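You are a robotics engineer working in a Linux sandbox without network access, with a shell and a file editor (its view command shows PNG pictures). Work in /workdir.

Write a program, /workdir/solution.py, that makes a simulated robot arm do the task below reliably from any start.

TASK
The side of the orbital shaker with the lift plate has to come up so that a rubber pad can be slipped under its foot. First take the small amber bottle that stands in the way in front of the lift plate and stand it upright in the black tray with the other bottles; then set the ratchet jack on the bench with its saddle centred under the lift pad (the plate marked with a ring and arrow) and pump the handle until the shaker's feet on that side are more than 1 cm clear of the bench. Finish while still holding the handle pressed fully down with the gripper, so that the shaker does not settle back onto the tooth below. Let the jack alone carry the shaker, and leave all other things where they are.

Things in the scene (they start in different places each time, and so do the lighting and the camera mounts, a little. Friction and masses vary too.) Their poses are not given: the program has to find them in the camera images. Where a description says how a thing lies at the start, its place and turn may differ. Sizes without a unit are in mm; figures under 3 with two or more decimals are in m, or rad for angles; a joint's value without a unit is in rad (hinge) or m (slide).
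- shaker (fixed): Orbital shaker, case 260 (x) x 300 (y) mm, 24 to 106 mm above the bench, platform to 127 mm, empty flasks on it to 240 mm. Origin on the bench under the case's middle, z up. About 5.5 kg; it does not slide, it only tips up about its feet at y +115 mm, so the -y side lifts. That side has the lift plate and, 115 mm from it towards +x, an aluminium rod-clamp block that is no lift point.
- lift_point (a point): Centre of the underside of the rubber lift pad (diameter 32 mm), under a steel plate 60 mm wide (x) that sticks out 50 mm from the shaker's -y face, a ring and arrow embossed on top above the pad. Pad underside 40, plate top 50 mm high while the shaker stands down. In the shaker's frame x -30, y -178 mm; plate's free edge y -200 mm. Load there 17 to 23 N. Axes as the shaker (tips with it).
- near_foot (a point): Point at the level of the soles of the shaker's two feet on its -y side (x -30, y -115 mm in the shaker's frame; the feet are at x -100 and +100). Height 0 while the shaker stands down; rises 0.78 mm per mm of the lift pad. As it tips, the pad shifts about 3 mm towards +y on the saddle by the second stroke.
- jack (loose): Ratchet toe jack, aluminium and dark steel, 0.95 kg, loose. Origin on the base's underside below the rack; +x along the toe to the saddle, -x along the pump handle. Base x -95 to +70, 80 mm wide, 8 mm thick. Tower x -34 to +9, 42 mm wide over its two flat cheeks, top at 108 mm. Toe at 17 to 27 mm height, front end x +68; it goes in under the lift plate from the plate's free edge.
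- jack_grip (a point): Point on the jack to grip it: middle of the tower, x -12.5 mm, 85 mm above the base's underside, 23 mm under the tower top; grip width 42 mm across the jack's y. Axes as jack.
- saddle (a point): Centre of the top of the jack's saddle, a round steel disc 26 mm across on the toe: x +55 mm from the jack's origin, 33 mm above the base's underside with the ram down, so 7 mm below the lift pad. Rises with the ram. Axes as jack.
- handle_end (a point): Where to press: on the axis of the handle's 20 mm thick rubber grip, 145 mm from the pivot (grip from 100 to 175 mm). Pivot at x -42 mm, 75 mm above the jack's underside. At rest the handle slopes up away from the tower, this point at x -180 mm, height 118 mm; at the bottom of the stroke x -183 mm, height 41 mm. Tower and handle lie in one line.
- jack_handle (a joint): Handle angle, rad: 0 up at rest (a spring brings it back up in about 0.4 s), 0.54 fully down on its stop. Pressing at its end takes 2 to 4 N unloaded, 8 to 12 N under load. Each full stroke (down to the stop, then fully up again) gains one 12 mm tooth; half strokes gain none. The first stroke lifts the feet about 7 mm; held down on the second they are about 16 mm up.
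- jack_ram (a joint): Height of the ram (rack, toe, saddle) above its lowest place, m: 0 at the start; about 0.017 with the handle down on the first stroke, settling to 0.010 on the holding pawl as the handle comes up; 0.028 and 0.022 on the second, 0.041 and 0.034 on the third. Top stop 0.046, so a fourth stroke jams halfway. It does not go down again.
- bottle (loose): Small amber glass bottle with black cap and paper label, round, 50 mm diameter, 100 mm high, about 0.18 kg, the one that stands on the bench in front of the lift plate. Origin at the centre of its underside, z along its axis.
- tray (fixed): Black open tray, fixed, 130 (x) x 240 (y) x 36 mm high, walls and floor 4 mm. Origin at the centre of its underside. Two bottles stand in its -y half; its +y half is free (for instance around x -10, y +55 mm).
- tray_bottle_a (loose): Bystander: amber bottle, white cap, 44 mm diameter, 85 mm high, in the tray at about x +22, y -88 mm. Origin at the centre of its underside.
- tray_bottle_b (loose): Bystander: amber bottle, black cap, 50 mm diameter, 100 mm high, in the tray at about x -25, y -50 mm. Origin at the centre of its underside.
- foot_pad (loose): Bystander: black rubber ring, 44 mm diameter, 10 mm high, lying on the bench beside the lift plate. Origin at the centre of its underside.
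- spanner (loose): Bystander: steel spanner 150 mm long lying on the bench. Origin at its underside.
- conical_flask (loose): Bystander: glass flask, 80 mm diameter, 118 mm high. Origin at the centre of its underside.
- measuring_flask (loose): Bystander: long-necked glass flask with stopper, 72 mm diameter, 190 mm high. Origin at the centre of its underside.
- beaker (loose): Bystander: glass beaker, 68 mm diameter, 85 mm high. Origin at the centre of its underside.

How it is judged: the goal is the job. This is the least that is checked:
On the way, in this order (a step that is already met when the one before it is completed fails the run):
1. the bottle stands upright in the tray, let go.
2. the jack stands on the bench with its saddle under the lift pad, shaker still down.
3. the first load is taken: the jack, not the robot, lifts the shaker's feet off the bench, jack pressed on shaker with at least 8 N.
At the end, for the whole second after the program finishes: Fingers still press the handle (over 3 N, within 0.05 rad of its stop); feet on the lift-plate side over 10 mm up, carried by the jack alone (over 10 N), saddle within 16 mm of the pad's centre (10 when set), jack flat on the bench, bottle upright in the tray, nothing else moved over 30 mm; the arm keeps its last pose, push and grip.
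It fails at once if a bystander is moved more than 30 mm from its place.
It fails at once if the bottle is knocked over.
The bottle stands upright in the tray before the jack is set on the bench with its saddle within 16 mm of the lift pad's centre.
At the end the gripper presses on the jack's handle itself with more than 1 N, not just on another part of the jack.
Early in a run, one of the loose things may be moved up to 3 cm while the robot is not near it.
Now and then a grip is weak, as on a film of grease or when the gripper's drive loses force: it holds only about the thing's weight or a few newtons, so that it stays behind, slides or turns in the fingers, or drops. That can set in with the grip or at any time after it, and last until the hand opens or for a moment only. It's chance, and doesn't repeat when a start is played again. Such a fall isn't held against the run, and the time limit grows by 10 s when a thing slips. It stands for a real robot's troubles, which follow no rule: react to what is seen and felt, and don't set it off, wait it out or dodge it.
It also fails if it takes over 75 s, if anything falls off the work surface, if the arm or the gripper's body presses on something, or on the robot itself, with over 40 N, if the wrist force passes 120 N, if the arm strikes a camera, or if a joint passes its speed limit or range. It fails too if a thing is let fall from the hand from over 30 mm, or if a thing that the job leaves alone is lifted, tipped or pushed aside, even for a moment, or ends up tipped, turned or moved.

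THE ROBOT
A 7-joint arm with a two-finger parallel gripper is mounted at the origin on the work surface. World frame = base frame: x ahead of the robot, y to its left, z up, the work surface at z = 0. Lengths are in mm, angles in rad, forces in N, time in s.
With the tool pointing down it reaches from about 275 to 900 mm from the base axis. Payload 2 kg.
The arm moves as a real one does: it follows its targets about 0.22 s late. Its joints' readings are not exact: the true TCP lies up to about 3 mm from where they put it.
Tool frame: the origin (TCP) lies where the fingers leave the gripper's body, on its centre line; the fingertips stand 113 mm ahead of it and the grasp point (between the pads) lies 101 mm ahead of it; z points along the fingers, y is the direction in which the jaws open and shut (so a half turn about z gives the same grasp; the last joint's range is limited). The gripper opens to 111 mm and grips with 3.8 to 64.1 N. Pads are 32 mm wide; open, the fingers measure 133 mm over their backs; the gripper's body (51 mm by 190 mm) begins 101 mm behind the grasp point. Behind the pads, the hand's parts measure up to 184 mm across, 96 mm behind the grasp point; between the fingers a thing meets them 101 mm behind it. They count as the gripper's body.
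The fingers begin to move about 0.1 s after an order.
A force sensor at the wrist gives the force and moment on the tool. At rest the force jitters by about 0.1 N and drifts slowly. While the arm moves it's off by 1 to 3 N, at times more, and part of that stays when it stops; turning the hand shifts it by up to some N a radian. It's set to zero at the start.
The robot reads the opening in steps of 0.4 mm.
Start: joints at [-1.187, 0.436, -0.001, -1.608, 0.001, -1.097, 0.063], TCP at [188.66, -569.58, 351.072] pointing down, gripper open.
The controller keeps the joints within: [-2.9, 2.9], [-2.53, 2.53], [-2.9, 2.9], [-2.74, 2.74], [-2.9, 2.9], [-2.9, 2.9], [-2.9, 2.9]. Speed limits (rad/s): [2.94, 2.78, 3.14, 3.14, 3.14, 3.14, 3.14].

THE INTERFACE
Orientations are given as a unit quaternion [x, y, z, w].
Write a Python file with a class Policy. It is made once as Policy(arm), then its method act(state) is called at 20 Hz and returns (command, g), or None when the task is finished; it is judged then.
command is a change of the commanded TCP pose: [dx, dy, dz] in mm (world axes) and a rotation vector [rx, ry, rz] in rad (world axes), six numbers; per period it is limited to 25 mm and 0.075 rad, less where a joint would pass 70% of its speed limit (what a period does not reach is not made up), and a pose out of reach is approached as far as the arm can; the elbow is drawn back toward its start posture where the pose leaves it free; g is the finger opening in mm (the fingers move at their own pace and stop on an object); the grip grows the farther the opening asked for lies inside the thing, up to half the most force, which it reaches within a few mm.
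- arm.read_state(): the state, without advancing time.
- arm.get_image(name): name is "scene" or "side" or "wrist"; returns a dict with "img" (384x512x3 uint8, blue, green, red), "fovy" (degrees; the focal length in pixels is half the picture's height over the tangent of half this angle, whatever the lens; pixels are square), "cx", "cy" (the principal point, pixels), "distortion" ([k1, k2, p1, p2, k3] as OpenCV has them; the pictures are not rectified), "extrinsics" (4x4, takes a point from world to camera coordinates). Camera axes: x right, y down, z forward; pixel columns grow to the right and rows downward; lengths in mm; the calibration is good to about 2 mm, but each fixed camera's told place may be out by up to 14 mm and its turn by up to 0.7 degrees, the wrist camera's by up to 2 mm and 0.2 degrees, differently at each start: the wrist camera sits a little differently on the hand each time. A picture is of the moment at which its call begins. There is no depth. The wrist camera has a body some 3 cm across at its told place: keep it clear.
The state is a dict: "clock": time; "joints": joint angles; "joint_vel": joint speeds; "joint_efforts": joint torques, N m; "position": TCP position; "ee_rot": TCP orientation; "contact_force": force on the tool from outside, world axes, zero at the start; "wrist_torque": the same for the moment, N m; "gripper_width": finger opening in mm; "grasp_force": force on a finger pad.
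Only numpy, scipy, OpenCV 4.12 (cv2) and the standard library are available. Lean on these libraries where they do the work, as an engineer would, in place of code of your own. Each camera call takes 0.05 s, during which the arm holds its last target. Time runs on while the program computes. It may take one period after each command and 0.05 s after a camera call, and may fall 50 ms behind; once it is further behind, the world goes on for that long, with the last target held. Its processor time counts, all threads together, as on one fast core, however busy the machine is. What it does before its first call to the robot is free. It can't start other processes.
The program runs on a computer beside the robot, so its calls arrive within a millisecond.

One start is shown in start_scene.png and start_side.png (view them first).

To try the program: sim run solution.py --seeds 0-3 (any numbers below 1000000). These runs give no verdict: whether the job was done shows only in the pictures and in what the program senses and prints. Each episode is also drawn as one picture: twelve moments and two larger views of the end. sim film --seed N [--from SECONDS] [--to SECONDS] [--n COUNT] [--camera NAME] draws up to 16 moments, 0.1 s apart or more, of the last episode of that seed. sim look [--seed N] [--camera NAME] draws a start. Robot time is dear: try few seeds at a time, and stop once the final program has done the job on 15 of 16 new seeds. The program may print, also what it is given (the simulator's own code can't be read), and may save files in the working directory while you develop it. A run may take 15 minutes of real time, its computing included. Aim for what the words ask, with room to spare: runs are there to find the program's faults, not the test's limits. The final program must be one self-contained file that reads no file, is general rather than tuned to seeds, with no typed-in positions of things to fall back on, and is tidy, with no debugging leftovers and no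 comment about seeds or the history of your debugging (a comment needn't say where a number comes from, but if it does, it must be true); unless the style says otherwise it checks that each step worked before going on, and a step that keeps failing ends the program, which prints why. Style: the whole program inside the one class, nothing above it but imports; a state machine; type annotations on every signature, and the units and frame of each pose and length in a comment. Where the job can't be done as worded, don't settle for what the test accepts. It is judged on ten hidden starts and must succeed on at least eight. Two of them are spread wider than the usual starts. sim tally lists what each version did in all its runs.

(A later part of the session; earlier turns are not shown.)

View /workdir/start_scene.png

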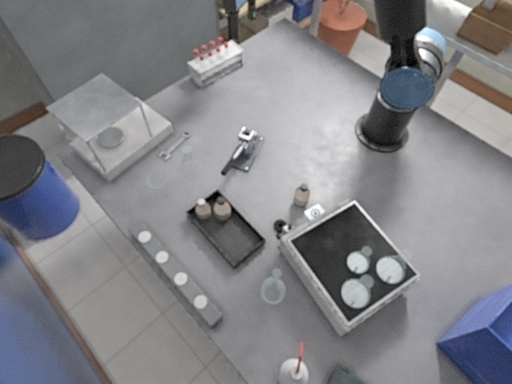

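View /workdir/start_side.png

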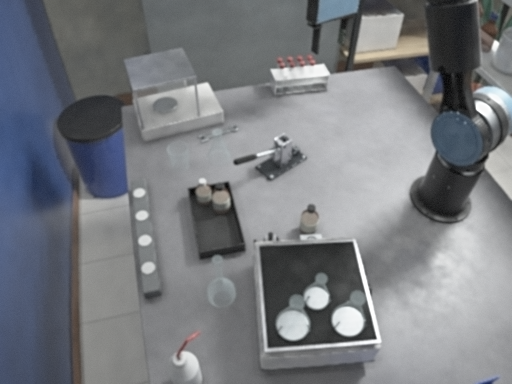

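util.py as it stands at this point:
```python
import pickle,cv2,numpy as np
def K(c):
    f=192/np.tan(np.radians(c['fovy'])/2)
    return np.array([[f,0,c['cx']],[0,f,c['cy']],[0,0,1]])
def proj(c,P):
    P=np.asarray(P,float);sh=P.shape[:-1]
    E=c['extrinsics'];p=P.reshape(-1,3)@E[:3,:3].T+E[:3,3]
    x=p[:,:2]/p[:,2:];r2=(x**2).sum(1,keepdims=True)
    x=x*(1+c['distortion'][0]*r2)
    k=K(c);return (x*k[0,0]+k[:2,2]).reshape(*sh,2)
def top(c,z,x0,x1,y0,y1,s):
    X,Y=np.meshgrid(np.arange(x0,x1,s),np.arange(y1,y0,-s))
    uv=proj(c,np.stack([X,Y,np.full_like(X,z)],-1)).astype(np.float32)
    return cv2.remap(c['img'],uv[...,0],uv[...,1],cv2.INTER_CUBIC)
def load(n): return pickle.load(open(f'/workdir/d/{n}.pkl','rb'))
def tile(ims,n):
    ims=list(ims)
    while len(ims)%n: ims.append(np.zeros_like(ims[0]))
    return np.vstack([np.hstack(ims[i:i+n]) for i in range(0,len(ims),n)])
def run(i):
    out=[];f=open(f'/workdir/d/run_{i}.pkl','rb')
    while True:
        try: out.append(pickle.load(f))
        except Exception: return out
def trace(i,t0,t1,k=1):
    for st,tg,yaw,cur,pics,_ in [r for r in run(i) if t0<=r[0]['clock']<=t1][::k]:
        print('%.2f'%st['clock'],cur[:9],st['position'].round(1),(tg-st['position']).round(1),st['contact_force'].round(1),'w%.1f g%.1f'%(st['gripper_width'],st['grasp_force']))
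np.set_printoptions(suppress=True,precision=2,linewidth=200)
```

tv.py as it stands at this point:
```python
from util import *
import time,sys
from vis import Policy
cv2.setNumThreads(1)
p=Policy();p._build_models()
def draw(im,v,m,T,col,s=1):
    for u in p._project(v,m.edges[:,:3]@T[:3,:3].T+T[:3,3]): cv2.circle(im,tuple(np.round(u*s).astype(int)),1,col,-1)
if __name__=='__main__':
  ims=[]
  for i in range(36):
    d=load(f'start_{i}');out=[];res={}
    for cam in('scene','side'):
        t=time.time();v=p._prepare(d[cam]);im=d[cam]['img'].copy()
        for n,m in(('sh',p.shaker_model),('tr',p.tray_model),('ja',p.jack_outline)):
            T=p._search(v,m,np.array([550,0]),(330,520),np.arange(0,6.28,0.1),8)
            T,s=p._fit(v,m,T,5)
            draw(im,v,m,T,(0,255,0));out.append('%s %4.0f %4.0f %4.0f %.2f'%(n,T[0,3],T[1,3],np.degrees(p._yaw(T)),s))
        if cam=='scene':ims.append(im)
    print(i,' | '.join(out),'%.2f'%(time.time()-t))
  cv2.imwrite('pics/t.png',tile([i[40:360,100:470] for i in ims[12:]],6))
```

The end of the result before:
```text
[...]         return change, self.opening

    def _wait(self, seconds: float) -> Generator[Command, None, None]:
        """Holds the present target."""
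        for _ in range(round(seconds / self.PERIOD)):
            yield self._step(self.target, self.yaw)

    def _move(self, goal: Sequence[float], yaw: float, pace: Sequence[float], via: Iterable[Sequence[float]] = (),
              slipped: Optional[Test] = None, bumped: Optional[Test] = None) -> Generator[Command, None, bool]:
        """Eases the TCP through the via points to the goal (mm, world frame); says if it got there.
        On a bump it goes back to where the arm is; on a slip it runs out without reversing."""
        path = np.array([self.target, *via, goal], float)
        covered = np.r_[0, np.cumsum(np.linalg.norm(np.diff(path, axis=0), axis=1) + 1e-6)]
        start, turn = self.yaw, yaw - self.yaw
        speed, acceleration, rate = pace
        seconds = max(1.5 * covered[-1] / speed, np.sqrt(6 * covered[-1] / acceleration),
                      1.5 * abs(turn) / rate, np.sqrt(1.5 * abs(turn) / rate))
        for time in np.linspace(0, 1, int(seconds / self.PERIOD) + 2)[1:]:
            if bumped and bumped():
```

```bash
cd /workdir; python3 - <<'E'
from util import *
for sd in (4,5,6,7,9,10,11,16,19,20,21,22,28,32):
    r=[x for x in run(sd) if x[3] in('PUMP','DONE')]
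    z=np.array([x[0]['position'][2] for x in r]);f=np.array([x[0]['contact_force'][2] for x in r]);tz=np.array([x[1][2] for x in r])
    o=[]
    for k in np.where((tz[:-1]>171.6)&(tz[1:]<=171.6))[0]:
        seg=slice(k,k+70);b=np.median(f[k+1:k+7]);zz,ff=z[seg],f[seg]-b;e=np.argmin(zz)
        m=(zz[:e]>zz[e]+2.3)
        o.append('base %.1f pre-stop max %.1f zmin %.1f top %.1f'%(b,np.convolve(ff[:e][m],[.5,.5],'valid').max(),zz[e],ff.max()))
    print(sd,o)
E
```

```text
4 ['base 10.9 pre-stop max 1.0 zmin 162.1 top 10.9', 'base 11.2 pre-stop max 1.4 zmin 161.6 top 11.3']
5 ['base 12.3 pre-stop max 1.0 zmin 161.7 top 11.6', 'base 12.7 pre-stop max 1.6 zmin 161.3 top 10.6']
6 ['base 12.2 pre-stop max 0.8 zmin 162.1 top 11.0', 'base 12.4 pre-stop max 1.5 zmin 161.7 top 11.0']
7 ['base 12.1 pre-stop max 0.5 zmin 162.1 top 11.1', 'base 12.4 pre-stop max 0.9 zmin 161.6 top 10.1']
9 ['base 12.0 pre-stop max 0.9 zmin 162.2 top 12.1', 'base 13.0 pre-stop max 1.3 zmin 161.6 top 10.6']
10 ['base 11.3 pre-stop max 1.1 zmin 162.3 top 10.8', 'base 12.2 pre-stop max 1.4 zmin 162.0 top 10.3']
11 ['base 12.4 pre-stop max 1.3 zmin 162.5 top 11.7', 'base 13.0 pre-stop max 1.4 zmin 161.9 top 11.9']
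16 ['base 11.9 pre-stop max 1.1 zmin 162.2 top 12.5', 'base 12.8 pre-stop max 1.2 zmin 161.9 top 11.9']
19 ['base 11.5 pre-stop max 0.7 zmin 162.1 top 11.7', 'base 12.1 pre-stop max 1.3 zmin 161.7 top 11.0']
20 ['base 11.3 pre-stop max 1.1 zmin 162.1 top 10.3', 'base 11.9 pre-stop max 1.1 zmin 161.7 top 9.6']
21 ['base 11.4 pre-stop max 1.3 zmin 162.0 top 11.2', 'base 12.4 pre-stop max 1.3 zmin 161.5 top 11.4']
22 ['base 12.4 pre-stop max 0.6 zmin 162.1 top 11.1', 'base 12.9 pre-stop max 1.2 zmin 161.7 top 10.7']
28 ['base 12.0 pre-stop max 1.1 zmin 161.5 top 10.7', 'base 13.0 pre-stop max 0.9 zmin 161.2 top 9.8']
32 ['base 12.0 pre-stop max 1.2 zmin 162.0 top 11.7', 'base 13.5 pre-stop max 0.7 zmin 161.5 top 11.7']
```

```bash
cd /workdir; rm -f d/tmp*; cat > fin.sh <<'E'
cd /workdir; sim run solution.py --seeds $1 | tee -a final.log | grep -vE '^ +[0-9.]+ s  (SURVEY|FIND_|GRIP_|CARRY_|INSERT_|PUMP)|printed:'
E
md5sum solution.py; bash fin.sh 1000-1003; bash fin.sh 1004-1007; sim tally solution.py
```

```text
a44af6563d8162e16223e47ff4b31b24  solution.py
seed 1000: ran (53.36 s, 0.36 s of it while the program computed)
  peaks (forces smoothed over 0.04 s; joint_speed as a share of its limit): {'wrist_N': 26.28, 'joint_speed': 0.4}
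     11.9 s  trying again: the bottle slipped
     12.5 s  trying again: the bottle is not in the tray
     39.8 s  saddle 0.4 mm from the pad's centre
     45.8 s  push 2.7 N half way down, 22.6 N at the bottom
     52.1 s  push 10.1 N half way down, 24.4 N at the bottom
     52.1 s  DONE
seed 1001: ran (49.41 s, 0.36 s of it while the program computed)
  peaks (forces smoothed over 0.04 s; joint_speed as a share of its limit): {'wrist_N': 23.97, 'joint_speed': 0.52}
     35.8 s  saddle 0.6 mm from the pad's centre
     41.9 s  push 2.7 N half way down, 22.9 N at the bottom
     48.1 s  push 11.0 N half way down, 23.6 N at the bottom
     48.1 s  DONE
seed 1002: ran (51.55 s, 0.45 s of it while the program computed)
  peaks (forces smoothed over 0.04 s; joint_speed as a share of its limit): {'wrist_N': 23.53, 'joint_speed': 0.55}
     38.0 s  saddle 1.1 mm from the pad's centre
     44.0 s  push 3.4 N half way down, 22.8 N at the bottom
     50.2 s  push 9.5 N half way down, 22.7 N at the bottom
     50.2 s  DONE
seed 1003: ran (47.42 s, 0.47 s of it while the program computed)
  peaks (forces smoothed over 0.04 s; joint_speed as a share of its limit): {'wrist_N': 22.52, 'joint_speed': 0.53}
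     33.8 s  saddle 1.0 mm from the pad's centre
     39.9 s  push 2.4 N half way down, 22.3 N at the bottom
     46.1 s  push 8.7 N half way down, 21.8 N at the bottom
     46.1 s  DONE
seed 1000 drawn, picture: /workdir/pics/film_65_1000.png
seed 1001 drawn, picture: /workdir/pics/film_65_1001.png
seed 1002 drawn, picture: /workdir/pics/film_65_1002.png
seed 1003 drawn, picture: /workdir/pics/film_65_1003.png
4 run
seed 1004: ran (51.47 s, 0.37 s of it while the program computed)
  peaks (forces smoothed over 0.04 s; joint_speed as a share of its limit): {'wrist_N': 23.32, 'joint_speed': 0.48}
     38.0 s  saddle 1.3 mm from the pad's centre
     44.0 s  push 3.4 N half way down, 23.1 N at the bottom
     50.2 s  push 9.8 N half way down, 22.3 N at the bottom
     50.2 s  DONE
seed 1005: ran (46.8 s, 0.4 s of it while the program computed)
  peaks (forces smoothed over 0.04 s; joint_speed as a share of its limit): {'wrist_N': 23.86, 'joint_speed': 0.46}
     32.8 s  saddle 1.1 mm from the pad's centre
     39.1 s  push 3.7 N half way down, 23.2 N at the bottom
     45.5 s  push 10.5 N half way down, 23.6 N at the bottom
     45.5 s  DONE
seed 1006: ran (47.26 s, 0.41 s of it while the program computed)
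  peaks (forces smoothed over 0.04 s; joint_speed as a share of its limit): {'wrist_N': 22.28, 'joint_speed': 0.59}
     33.5 s  saddle 1.3 mm from the pad's centre
     39.7 s  push 4.1 N half way down, 22.1 N at the bottom
     46.0 s  push 9.8 N half way down, 21.7 N at the bottom
     46.0 s  DONE
seed 1007: ran (52.06 s, 0.41 s of it while the program computed)
  peaks (forces smoothed over 0.04 s; joint_speed as a share of its limit): {'wrist_N': 21.75, 'joint_speed': 0.46}
     38.3 s  saddle 2.1 mm from the pad's centre
     44.5 s  push 3.0 N half way down, 20.9 N at the bottom
     50.8 s  push 9.5 N half way down, 21.1 N at the bottom
     50.8 s  DONE
seed 1004 drawn, picture: /workdir/pics/film_69_1004.png
seed 1005 drawn, picture: /workdir/pics/film_69_1005.png
seed 1006 drawn, picture: /workdir/pics/film_69_1006.png
seed 1007 drawn, picture: /workdir/pics/film_69_1007.png
4 run
versions 1-6: 48 runs
version 7, devweak.py: 1 runs, on seeds 12; peak wrist force 25 N, highest fall 0 mm, largest shift of a thing to be left alone 0 mm
version 8, devweak.py: 1 runs, on seeds 9; peak wrist force 24 N, highest fall 32 mm, largest shift of a thing to be left alone 0 mm
version 9, devweak.py: 1 runs, on seeds 12; peak wrist force 42 N, highest fall 23 mm, largest shift of a thing to be left alone 0 mm
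version 10, devweak.py: 1 runs, on seeds 10; peak wrist force 23 N, highest fall 0 mm, largest shift of a thing to be left alone 0 mm
version 11, devweak.py: 1 runs, on seeds 11; peak wrist force 25 N, highest fall 0 mm, largest shift of a thing to be left alone 0 mm
version 12, dev.py: 3 runs, on seeds 16,28,32; peak wrist force 36 N, highest fall 0 mm, largest shift of a thing to be left alone 0 mm
version 13, devtoe.py: 1 runs, on seeds 19; peak wrist force 32 N, highest fall 0 mm, largest shift of a thing to be left alone 0 mm
version 14, devweak.py: 1 runs, on seeds 32; peak wrist force 26 N, highest fall 0 mm, largest shift of a thing to be left alone 0 mm
version 15, devweak.py: 1 runs, on seeds 20; peak wrist force 22 N, highest fall 0 mm, largest shift of a thing to be left alone 0 mm
version 16, devweak.py: 1 runs, on seeds 21; peak wrist force 24 N, highest fall 0 mm, largest shift of a thing to be left alone 0 mm
version 17, devweak.py: 1 runs, on seeds 22; peak wrist force 24 N, highest fall 37 mm, largest shift of a thing to be left alone 0 mm
version 18, solution.py as it stands: 8 runs, on seeds 1000-1007; peak wrist force 26 N, highest fall 0 mm, largest shift of a thing to be left alone 0 mm
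```

```bash
cd /workdir; bash fin.sh 1008-1011; bash fin.sh 1012-1015; sim tally solution.py | tail -1; python3 - <<'E'
from util import *
import glob
ims=[]
for s in range(1000,1016):
    im=cv2.imread(glob.glob(f'pics/film_*_{s}.png')[0])[675:,600:][70:420,100:560].copy();cv2.putText(im,str(s),(5,25),0,.8,(0,255,255),2);ims.append(im)
cv2.imwrite('pics/t.png',tile(ims,4))
E
sim film --seed 1000 --from 7.5 --to 12.5 --n 12 --camera wrist
```

View /workdir/pics/t.png

```text
seed 1008: ran (49.55 s, 0.4 s of it while the program computed)
  peaks (forces smoothed over 0.04 s; joint_speed as a share of its limit): {'wrist_N': 26.79, 'joint_speed': 0.55}
     35.9 s  saddle 1.0 mm from the pad's centre
     42.0 s  push 3.7 N half way down, 22.9 N at the bottom
     48.2 s  push 9.0 N half way down, 23.4 N at the bottom
     48.2 s  DONE
seed 1009: ran (50.46 s, 0.36 s of it while the program computed)
  peaks (forces smoothed over 0.04 s; joint_speed as a share of its limit): {'wrist_N': 25.49, 'joint_speed': 0.52}
     37.0 s  saddle 1.0 mm from the pad's centre
     43.0 s  push 3.3 N half way down, 24.1 N at the bottom
     49.2 s  push 10.2 N half way down, 24.3 N at the bottom
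     49.2 s  DONE
seed 1010: ran (47.15 s, 0.35 s of it while the program computed)
  peaks (forces smoothed over 0.04 s; joint_speed as a share of its limit): {'wrist_N': 23.14, 'joint_speed': 0.54}
     33.4 s  saddle 1.7 mm from the pad's centre
     39.5 s  push 3.5 N half way down, 22.9 N at the bottom
     45.9 s  push 9.8 N half way down, 22.4 N at the bottom
     45.9 s  DONE
seed 1011: ran (52.47 s, 0.37 s of it while the program computed)
  peaks (forces smoothed over 0.04 s; joint_speed as a share of its limit): {'wrist_N': 24.53, 'joint_speed': 0.47}
     39.0 s  saddle 1.7 mm from the pad's centre
     45.1 s  push 4.1 N half way down, 24.2 N at the bottom
     51.2 s  push 8.7 N half way down, 20.9 N at the bottom
     51.2 s  DONE
seed 1008 drawn, picture: /workdir/pics/film_73_1008.png
seed 1009 drawn, picture: /workdir/pics/film_73_1009.png
seed 1010 drawn, picture: /workdir/pics/film_73_1010.png
seed 1011 drawn, picture: /workdir/pics/film_73_1011.png
4 run
seed 1012: ran (45.09 s, 0.44 s of it while the program computed)
  peaks (forces smoothed over 0.04 s; joint_speed as a share of its limit): {'wrist_N': 21.99, 'joint_speed': 0.3}
     31.2 s  saddle 0.8 mm from the pad's centre
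     37.4 s  push 3.6 N half way down, 21.1 N at the bottom
     43.8 s  push 10.2 N half way down, 21.9 N at the bottom
     43.8 s  DONE
seed 1013: ran (58.48 s, 0.38 s of it while the program computed)
  peaks (forces smoothed over 0.04 s; joint_speed as a share of its limit): {'wrist_N': 24.21, 'joint_speed': 0.54}
     12.2 s  trying again: the bottle slipped
     12.8 s  trying again: the bottle is not in the tray
     44.7 s  saddle 1.2 mm from the pad's centre
     50.9 s  push 2.8 N half way down, 23.5 N at the bottom
     57.2 s  push 10.1 N half way down, 23.6 N at the bottom
     57.2 s  DONE
seed 1014: ran (47.43 s, 0.43 s of it while the program computed)
  peaks (forces smoothed over 0.04 s; joint_speed as a share of its limit): {'wrist_N': 23.5, 'joint_speed': 0.43}
     33.7 s  saddle 0.6 mm from the pad's centre
     39.9 s  push 2.6 N half way down, 22.8 N at the bottom
     46.1 s  push 10.4 N half way down, 23.1 N at the bottom
     46.1 s  DONE
seed 1015: ran (47.97 s, 0.37 s of it while the program computed)
  peaks (forces smoothed over 0.04 s; joint_speed as a share of its limit): {'wrist_N': 23.52, 'joint_speed': 0.53}
     34.3 s  saddle 1.4 mm from the pad's centre
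     40.4 s  push 2.8 N half way down, 22.1 N at the bottom
     46.7 s  push 10.0 N half way down, 22.9 N at the bottom
     46.7 s  DONE
seed 1012 drawn, picture: /workdir/pics/film_77_1012.png
seed 1013 drawn, picture: /workdir/pics/film_77_1013.png
seed 1014 drawn, picture: /workdir/pics/film_77_1014.png
seed 1015 drawn, picture: /workdir/pics/film_77_1015.png
4 run
version 18, solution.py as it stands: 16 runs, on seeds 1000-1015; peak wrist force 27 N, highest fall 0 mm, largest shift of a thing to be left alone 0 mm
picture: /workdir/pics/part_2_1000.png
```

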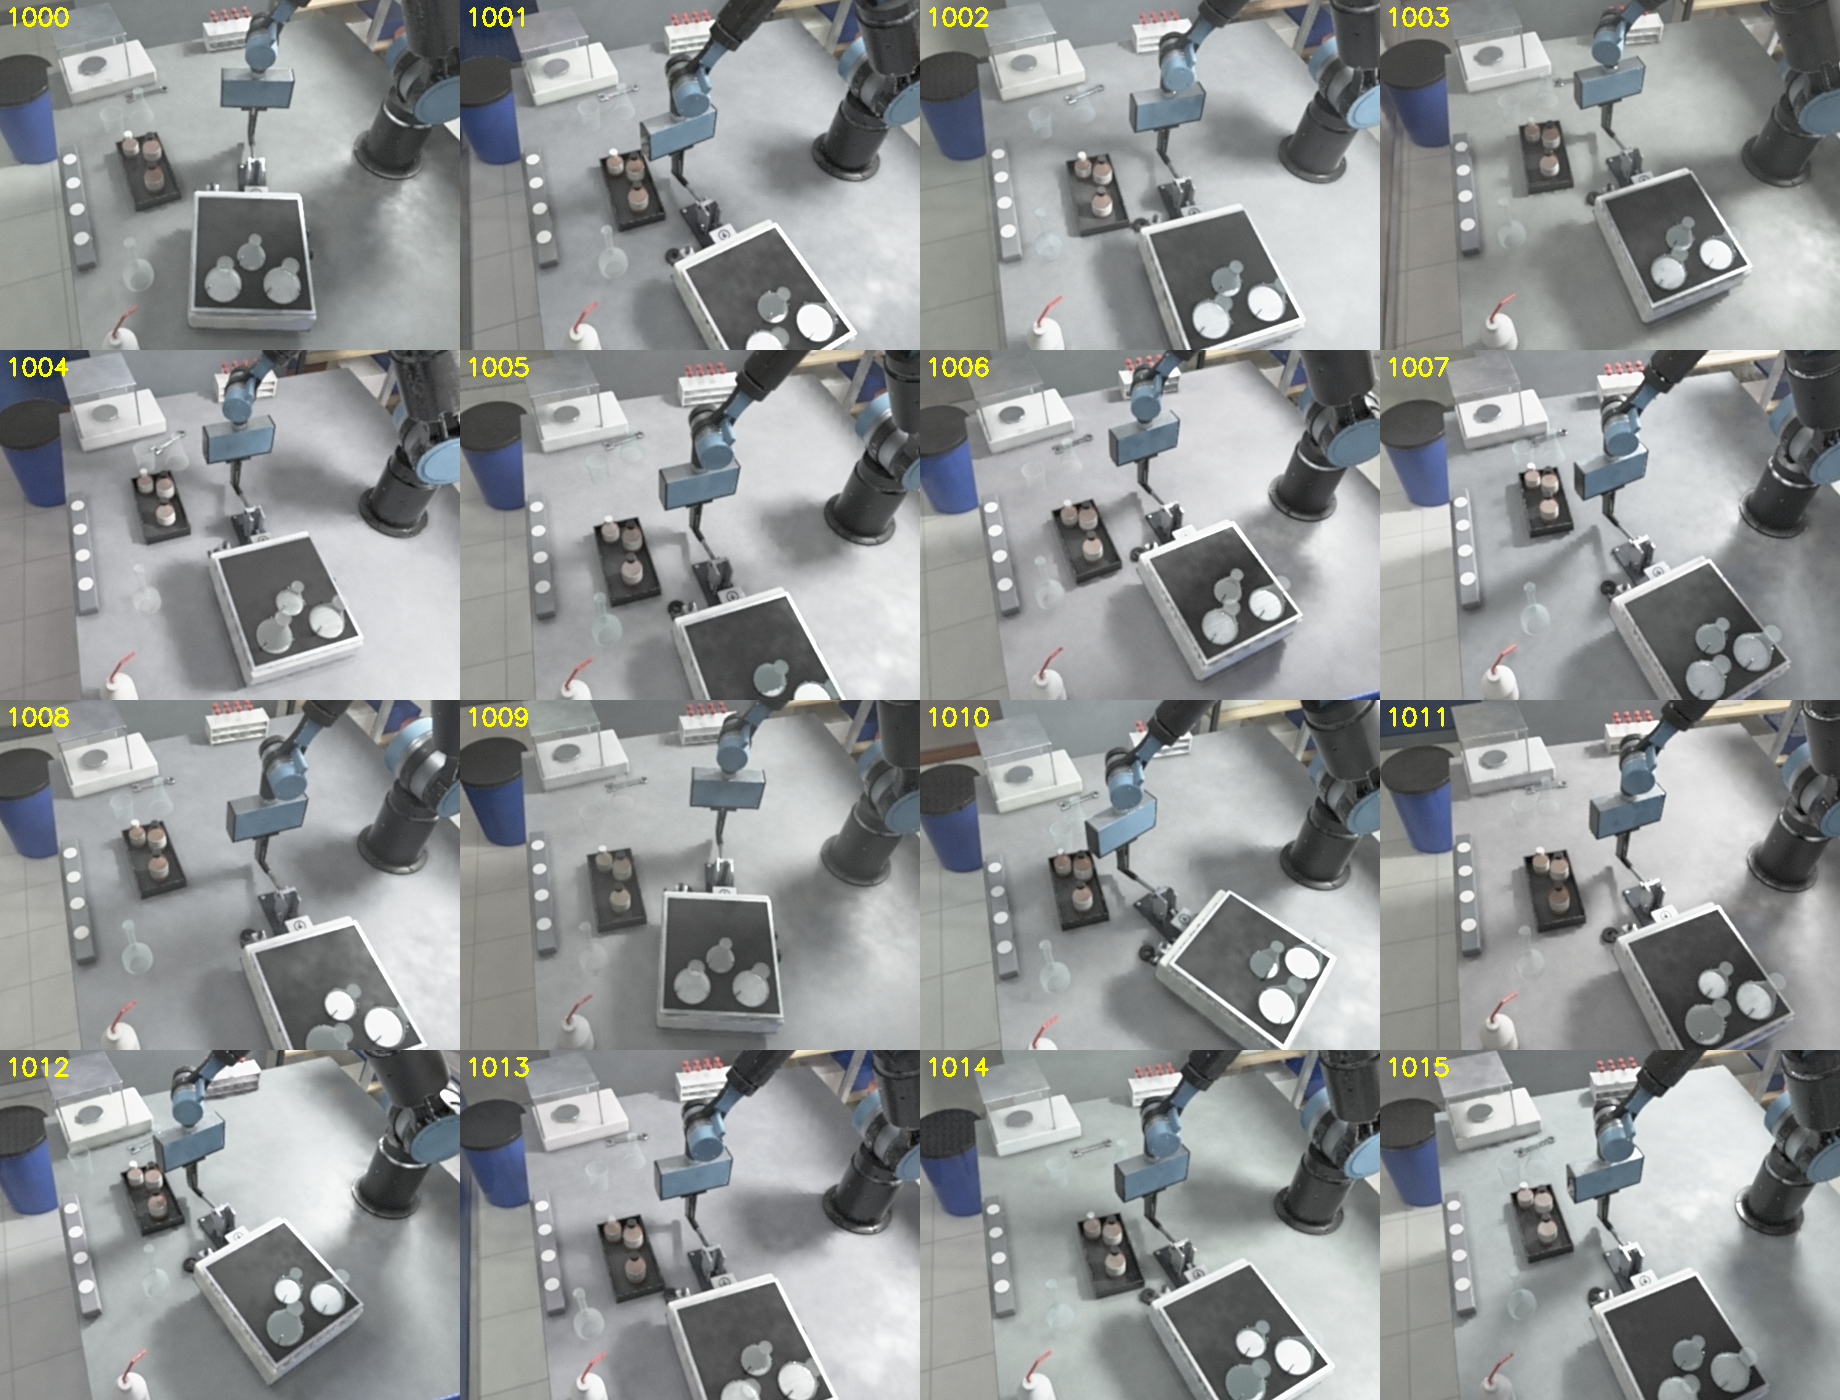

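```bash
cd /workdir; sim film --seed 1013 --from 7.5 --to 12.5 --n 12 --camera wrist; python3 - <<'E'
import cv2,glob,numpy as np
a=[cv2.imread(glob.glob(f'/workdir/pics/part_*_{s}.png')[0]) for s in (1000,1013)]
cv2.imwrite('/workdir/pics/t.png',np.vstack(a))
E
md5sum solution.py; grep -nE "seed|debug|open\(" solution.py; rm -rf d dev*.py e[0-9].py __pycache__
```

View /workdir/pics/t.png

```text
picture: /workdir/pics/part_3_1013.png
a44af6563d8162e16223e47ff4b31b24  solution.py
```

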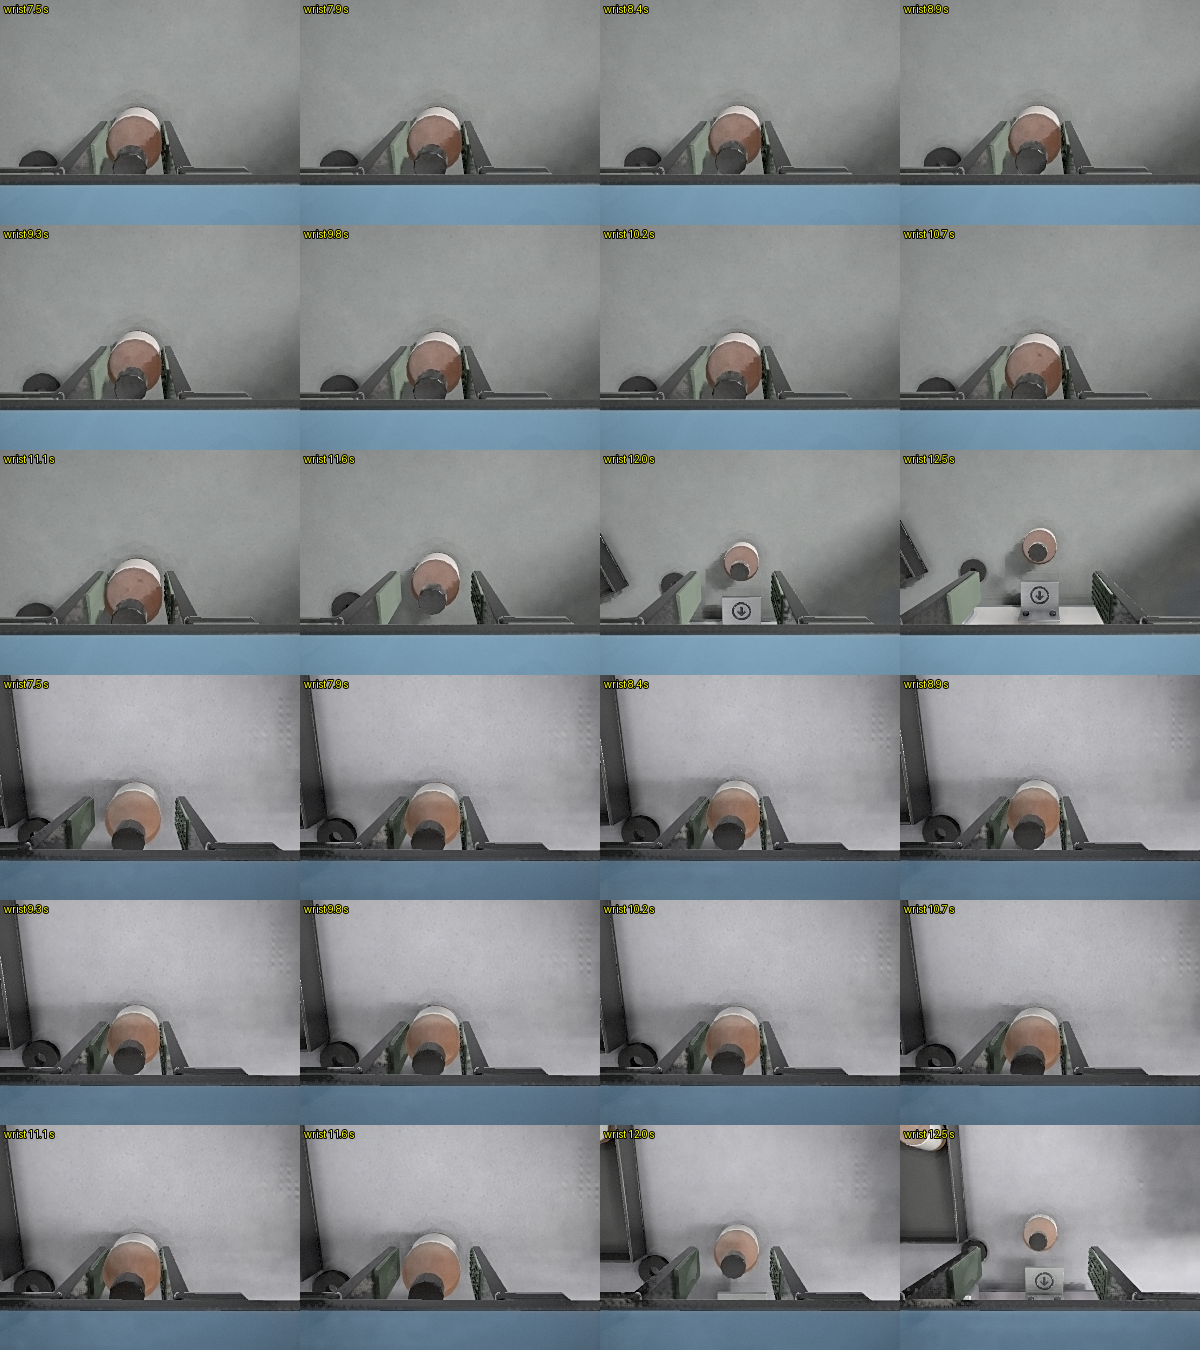

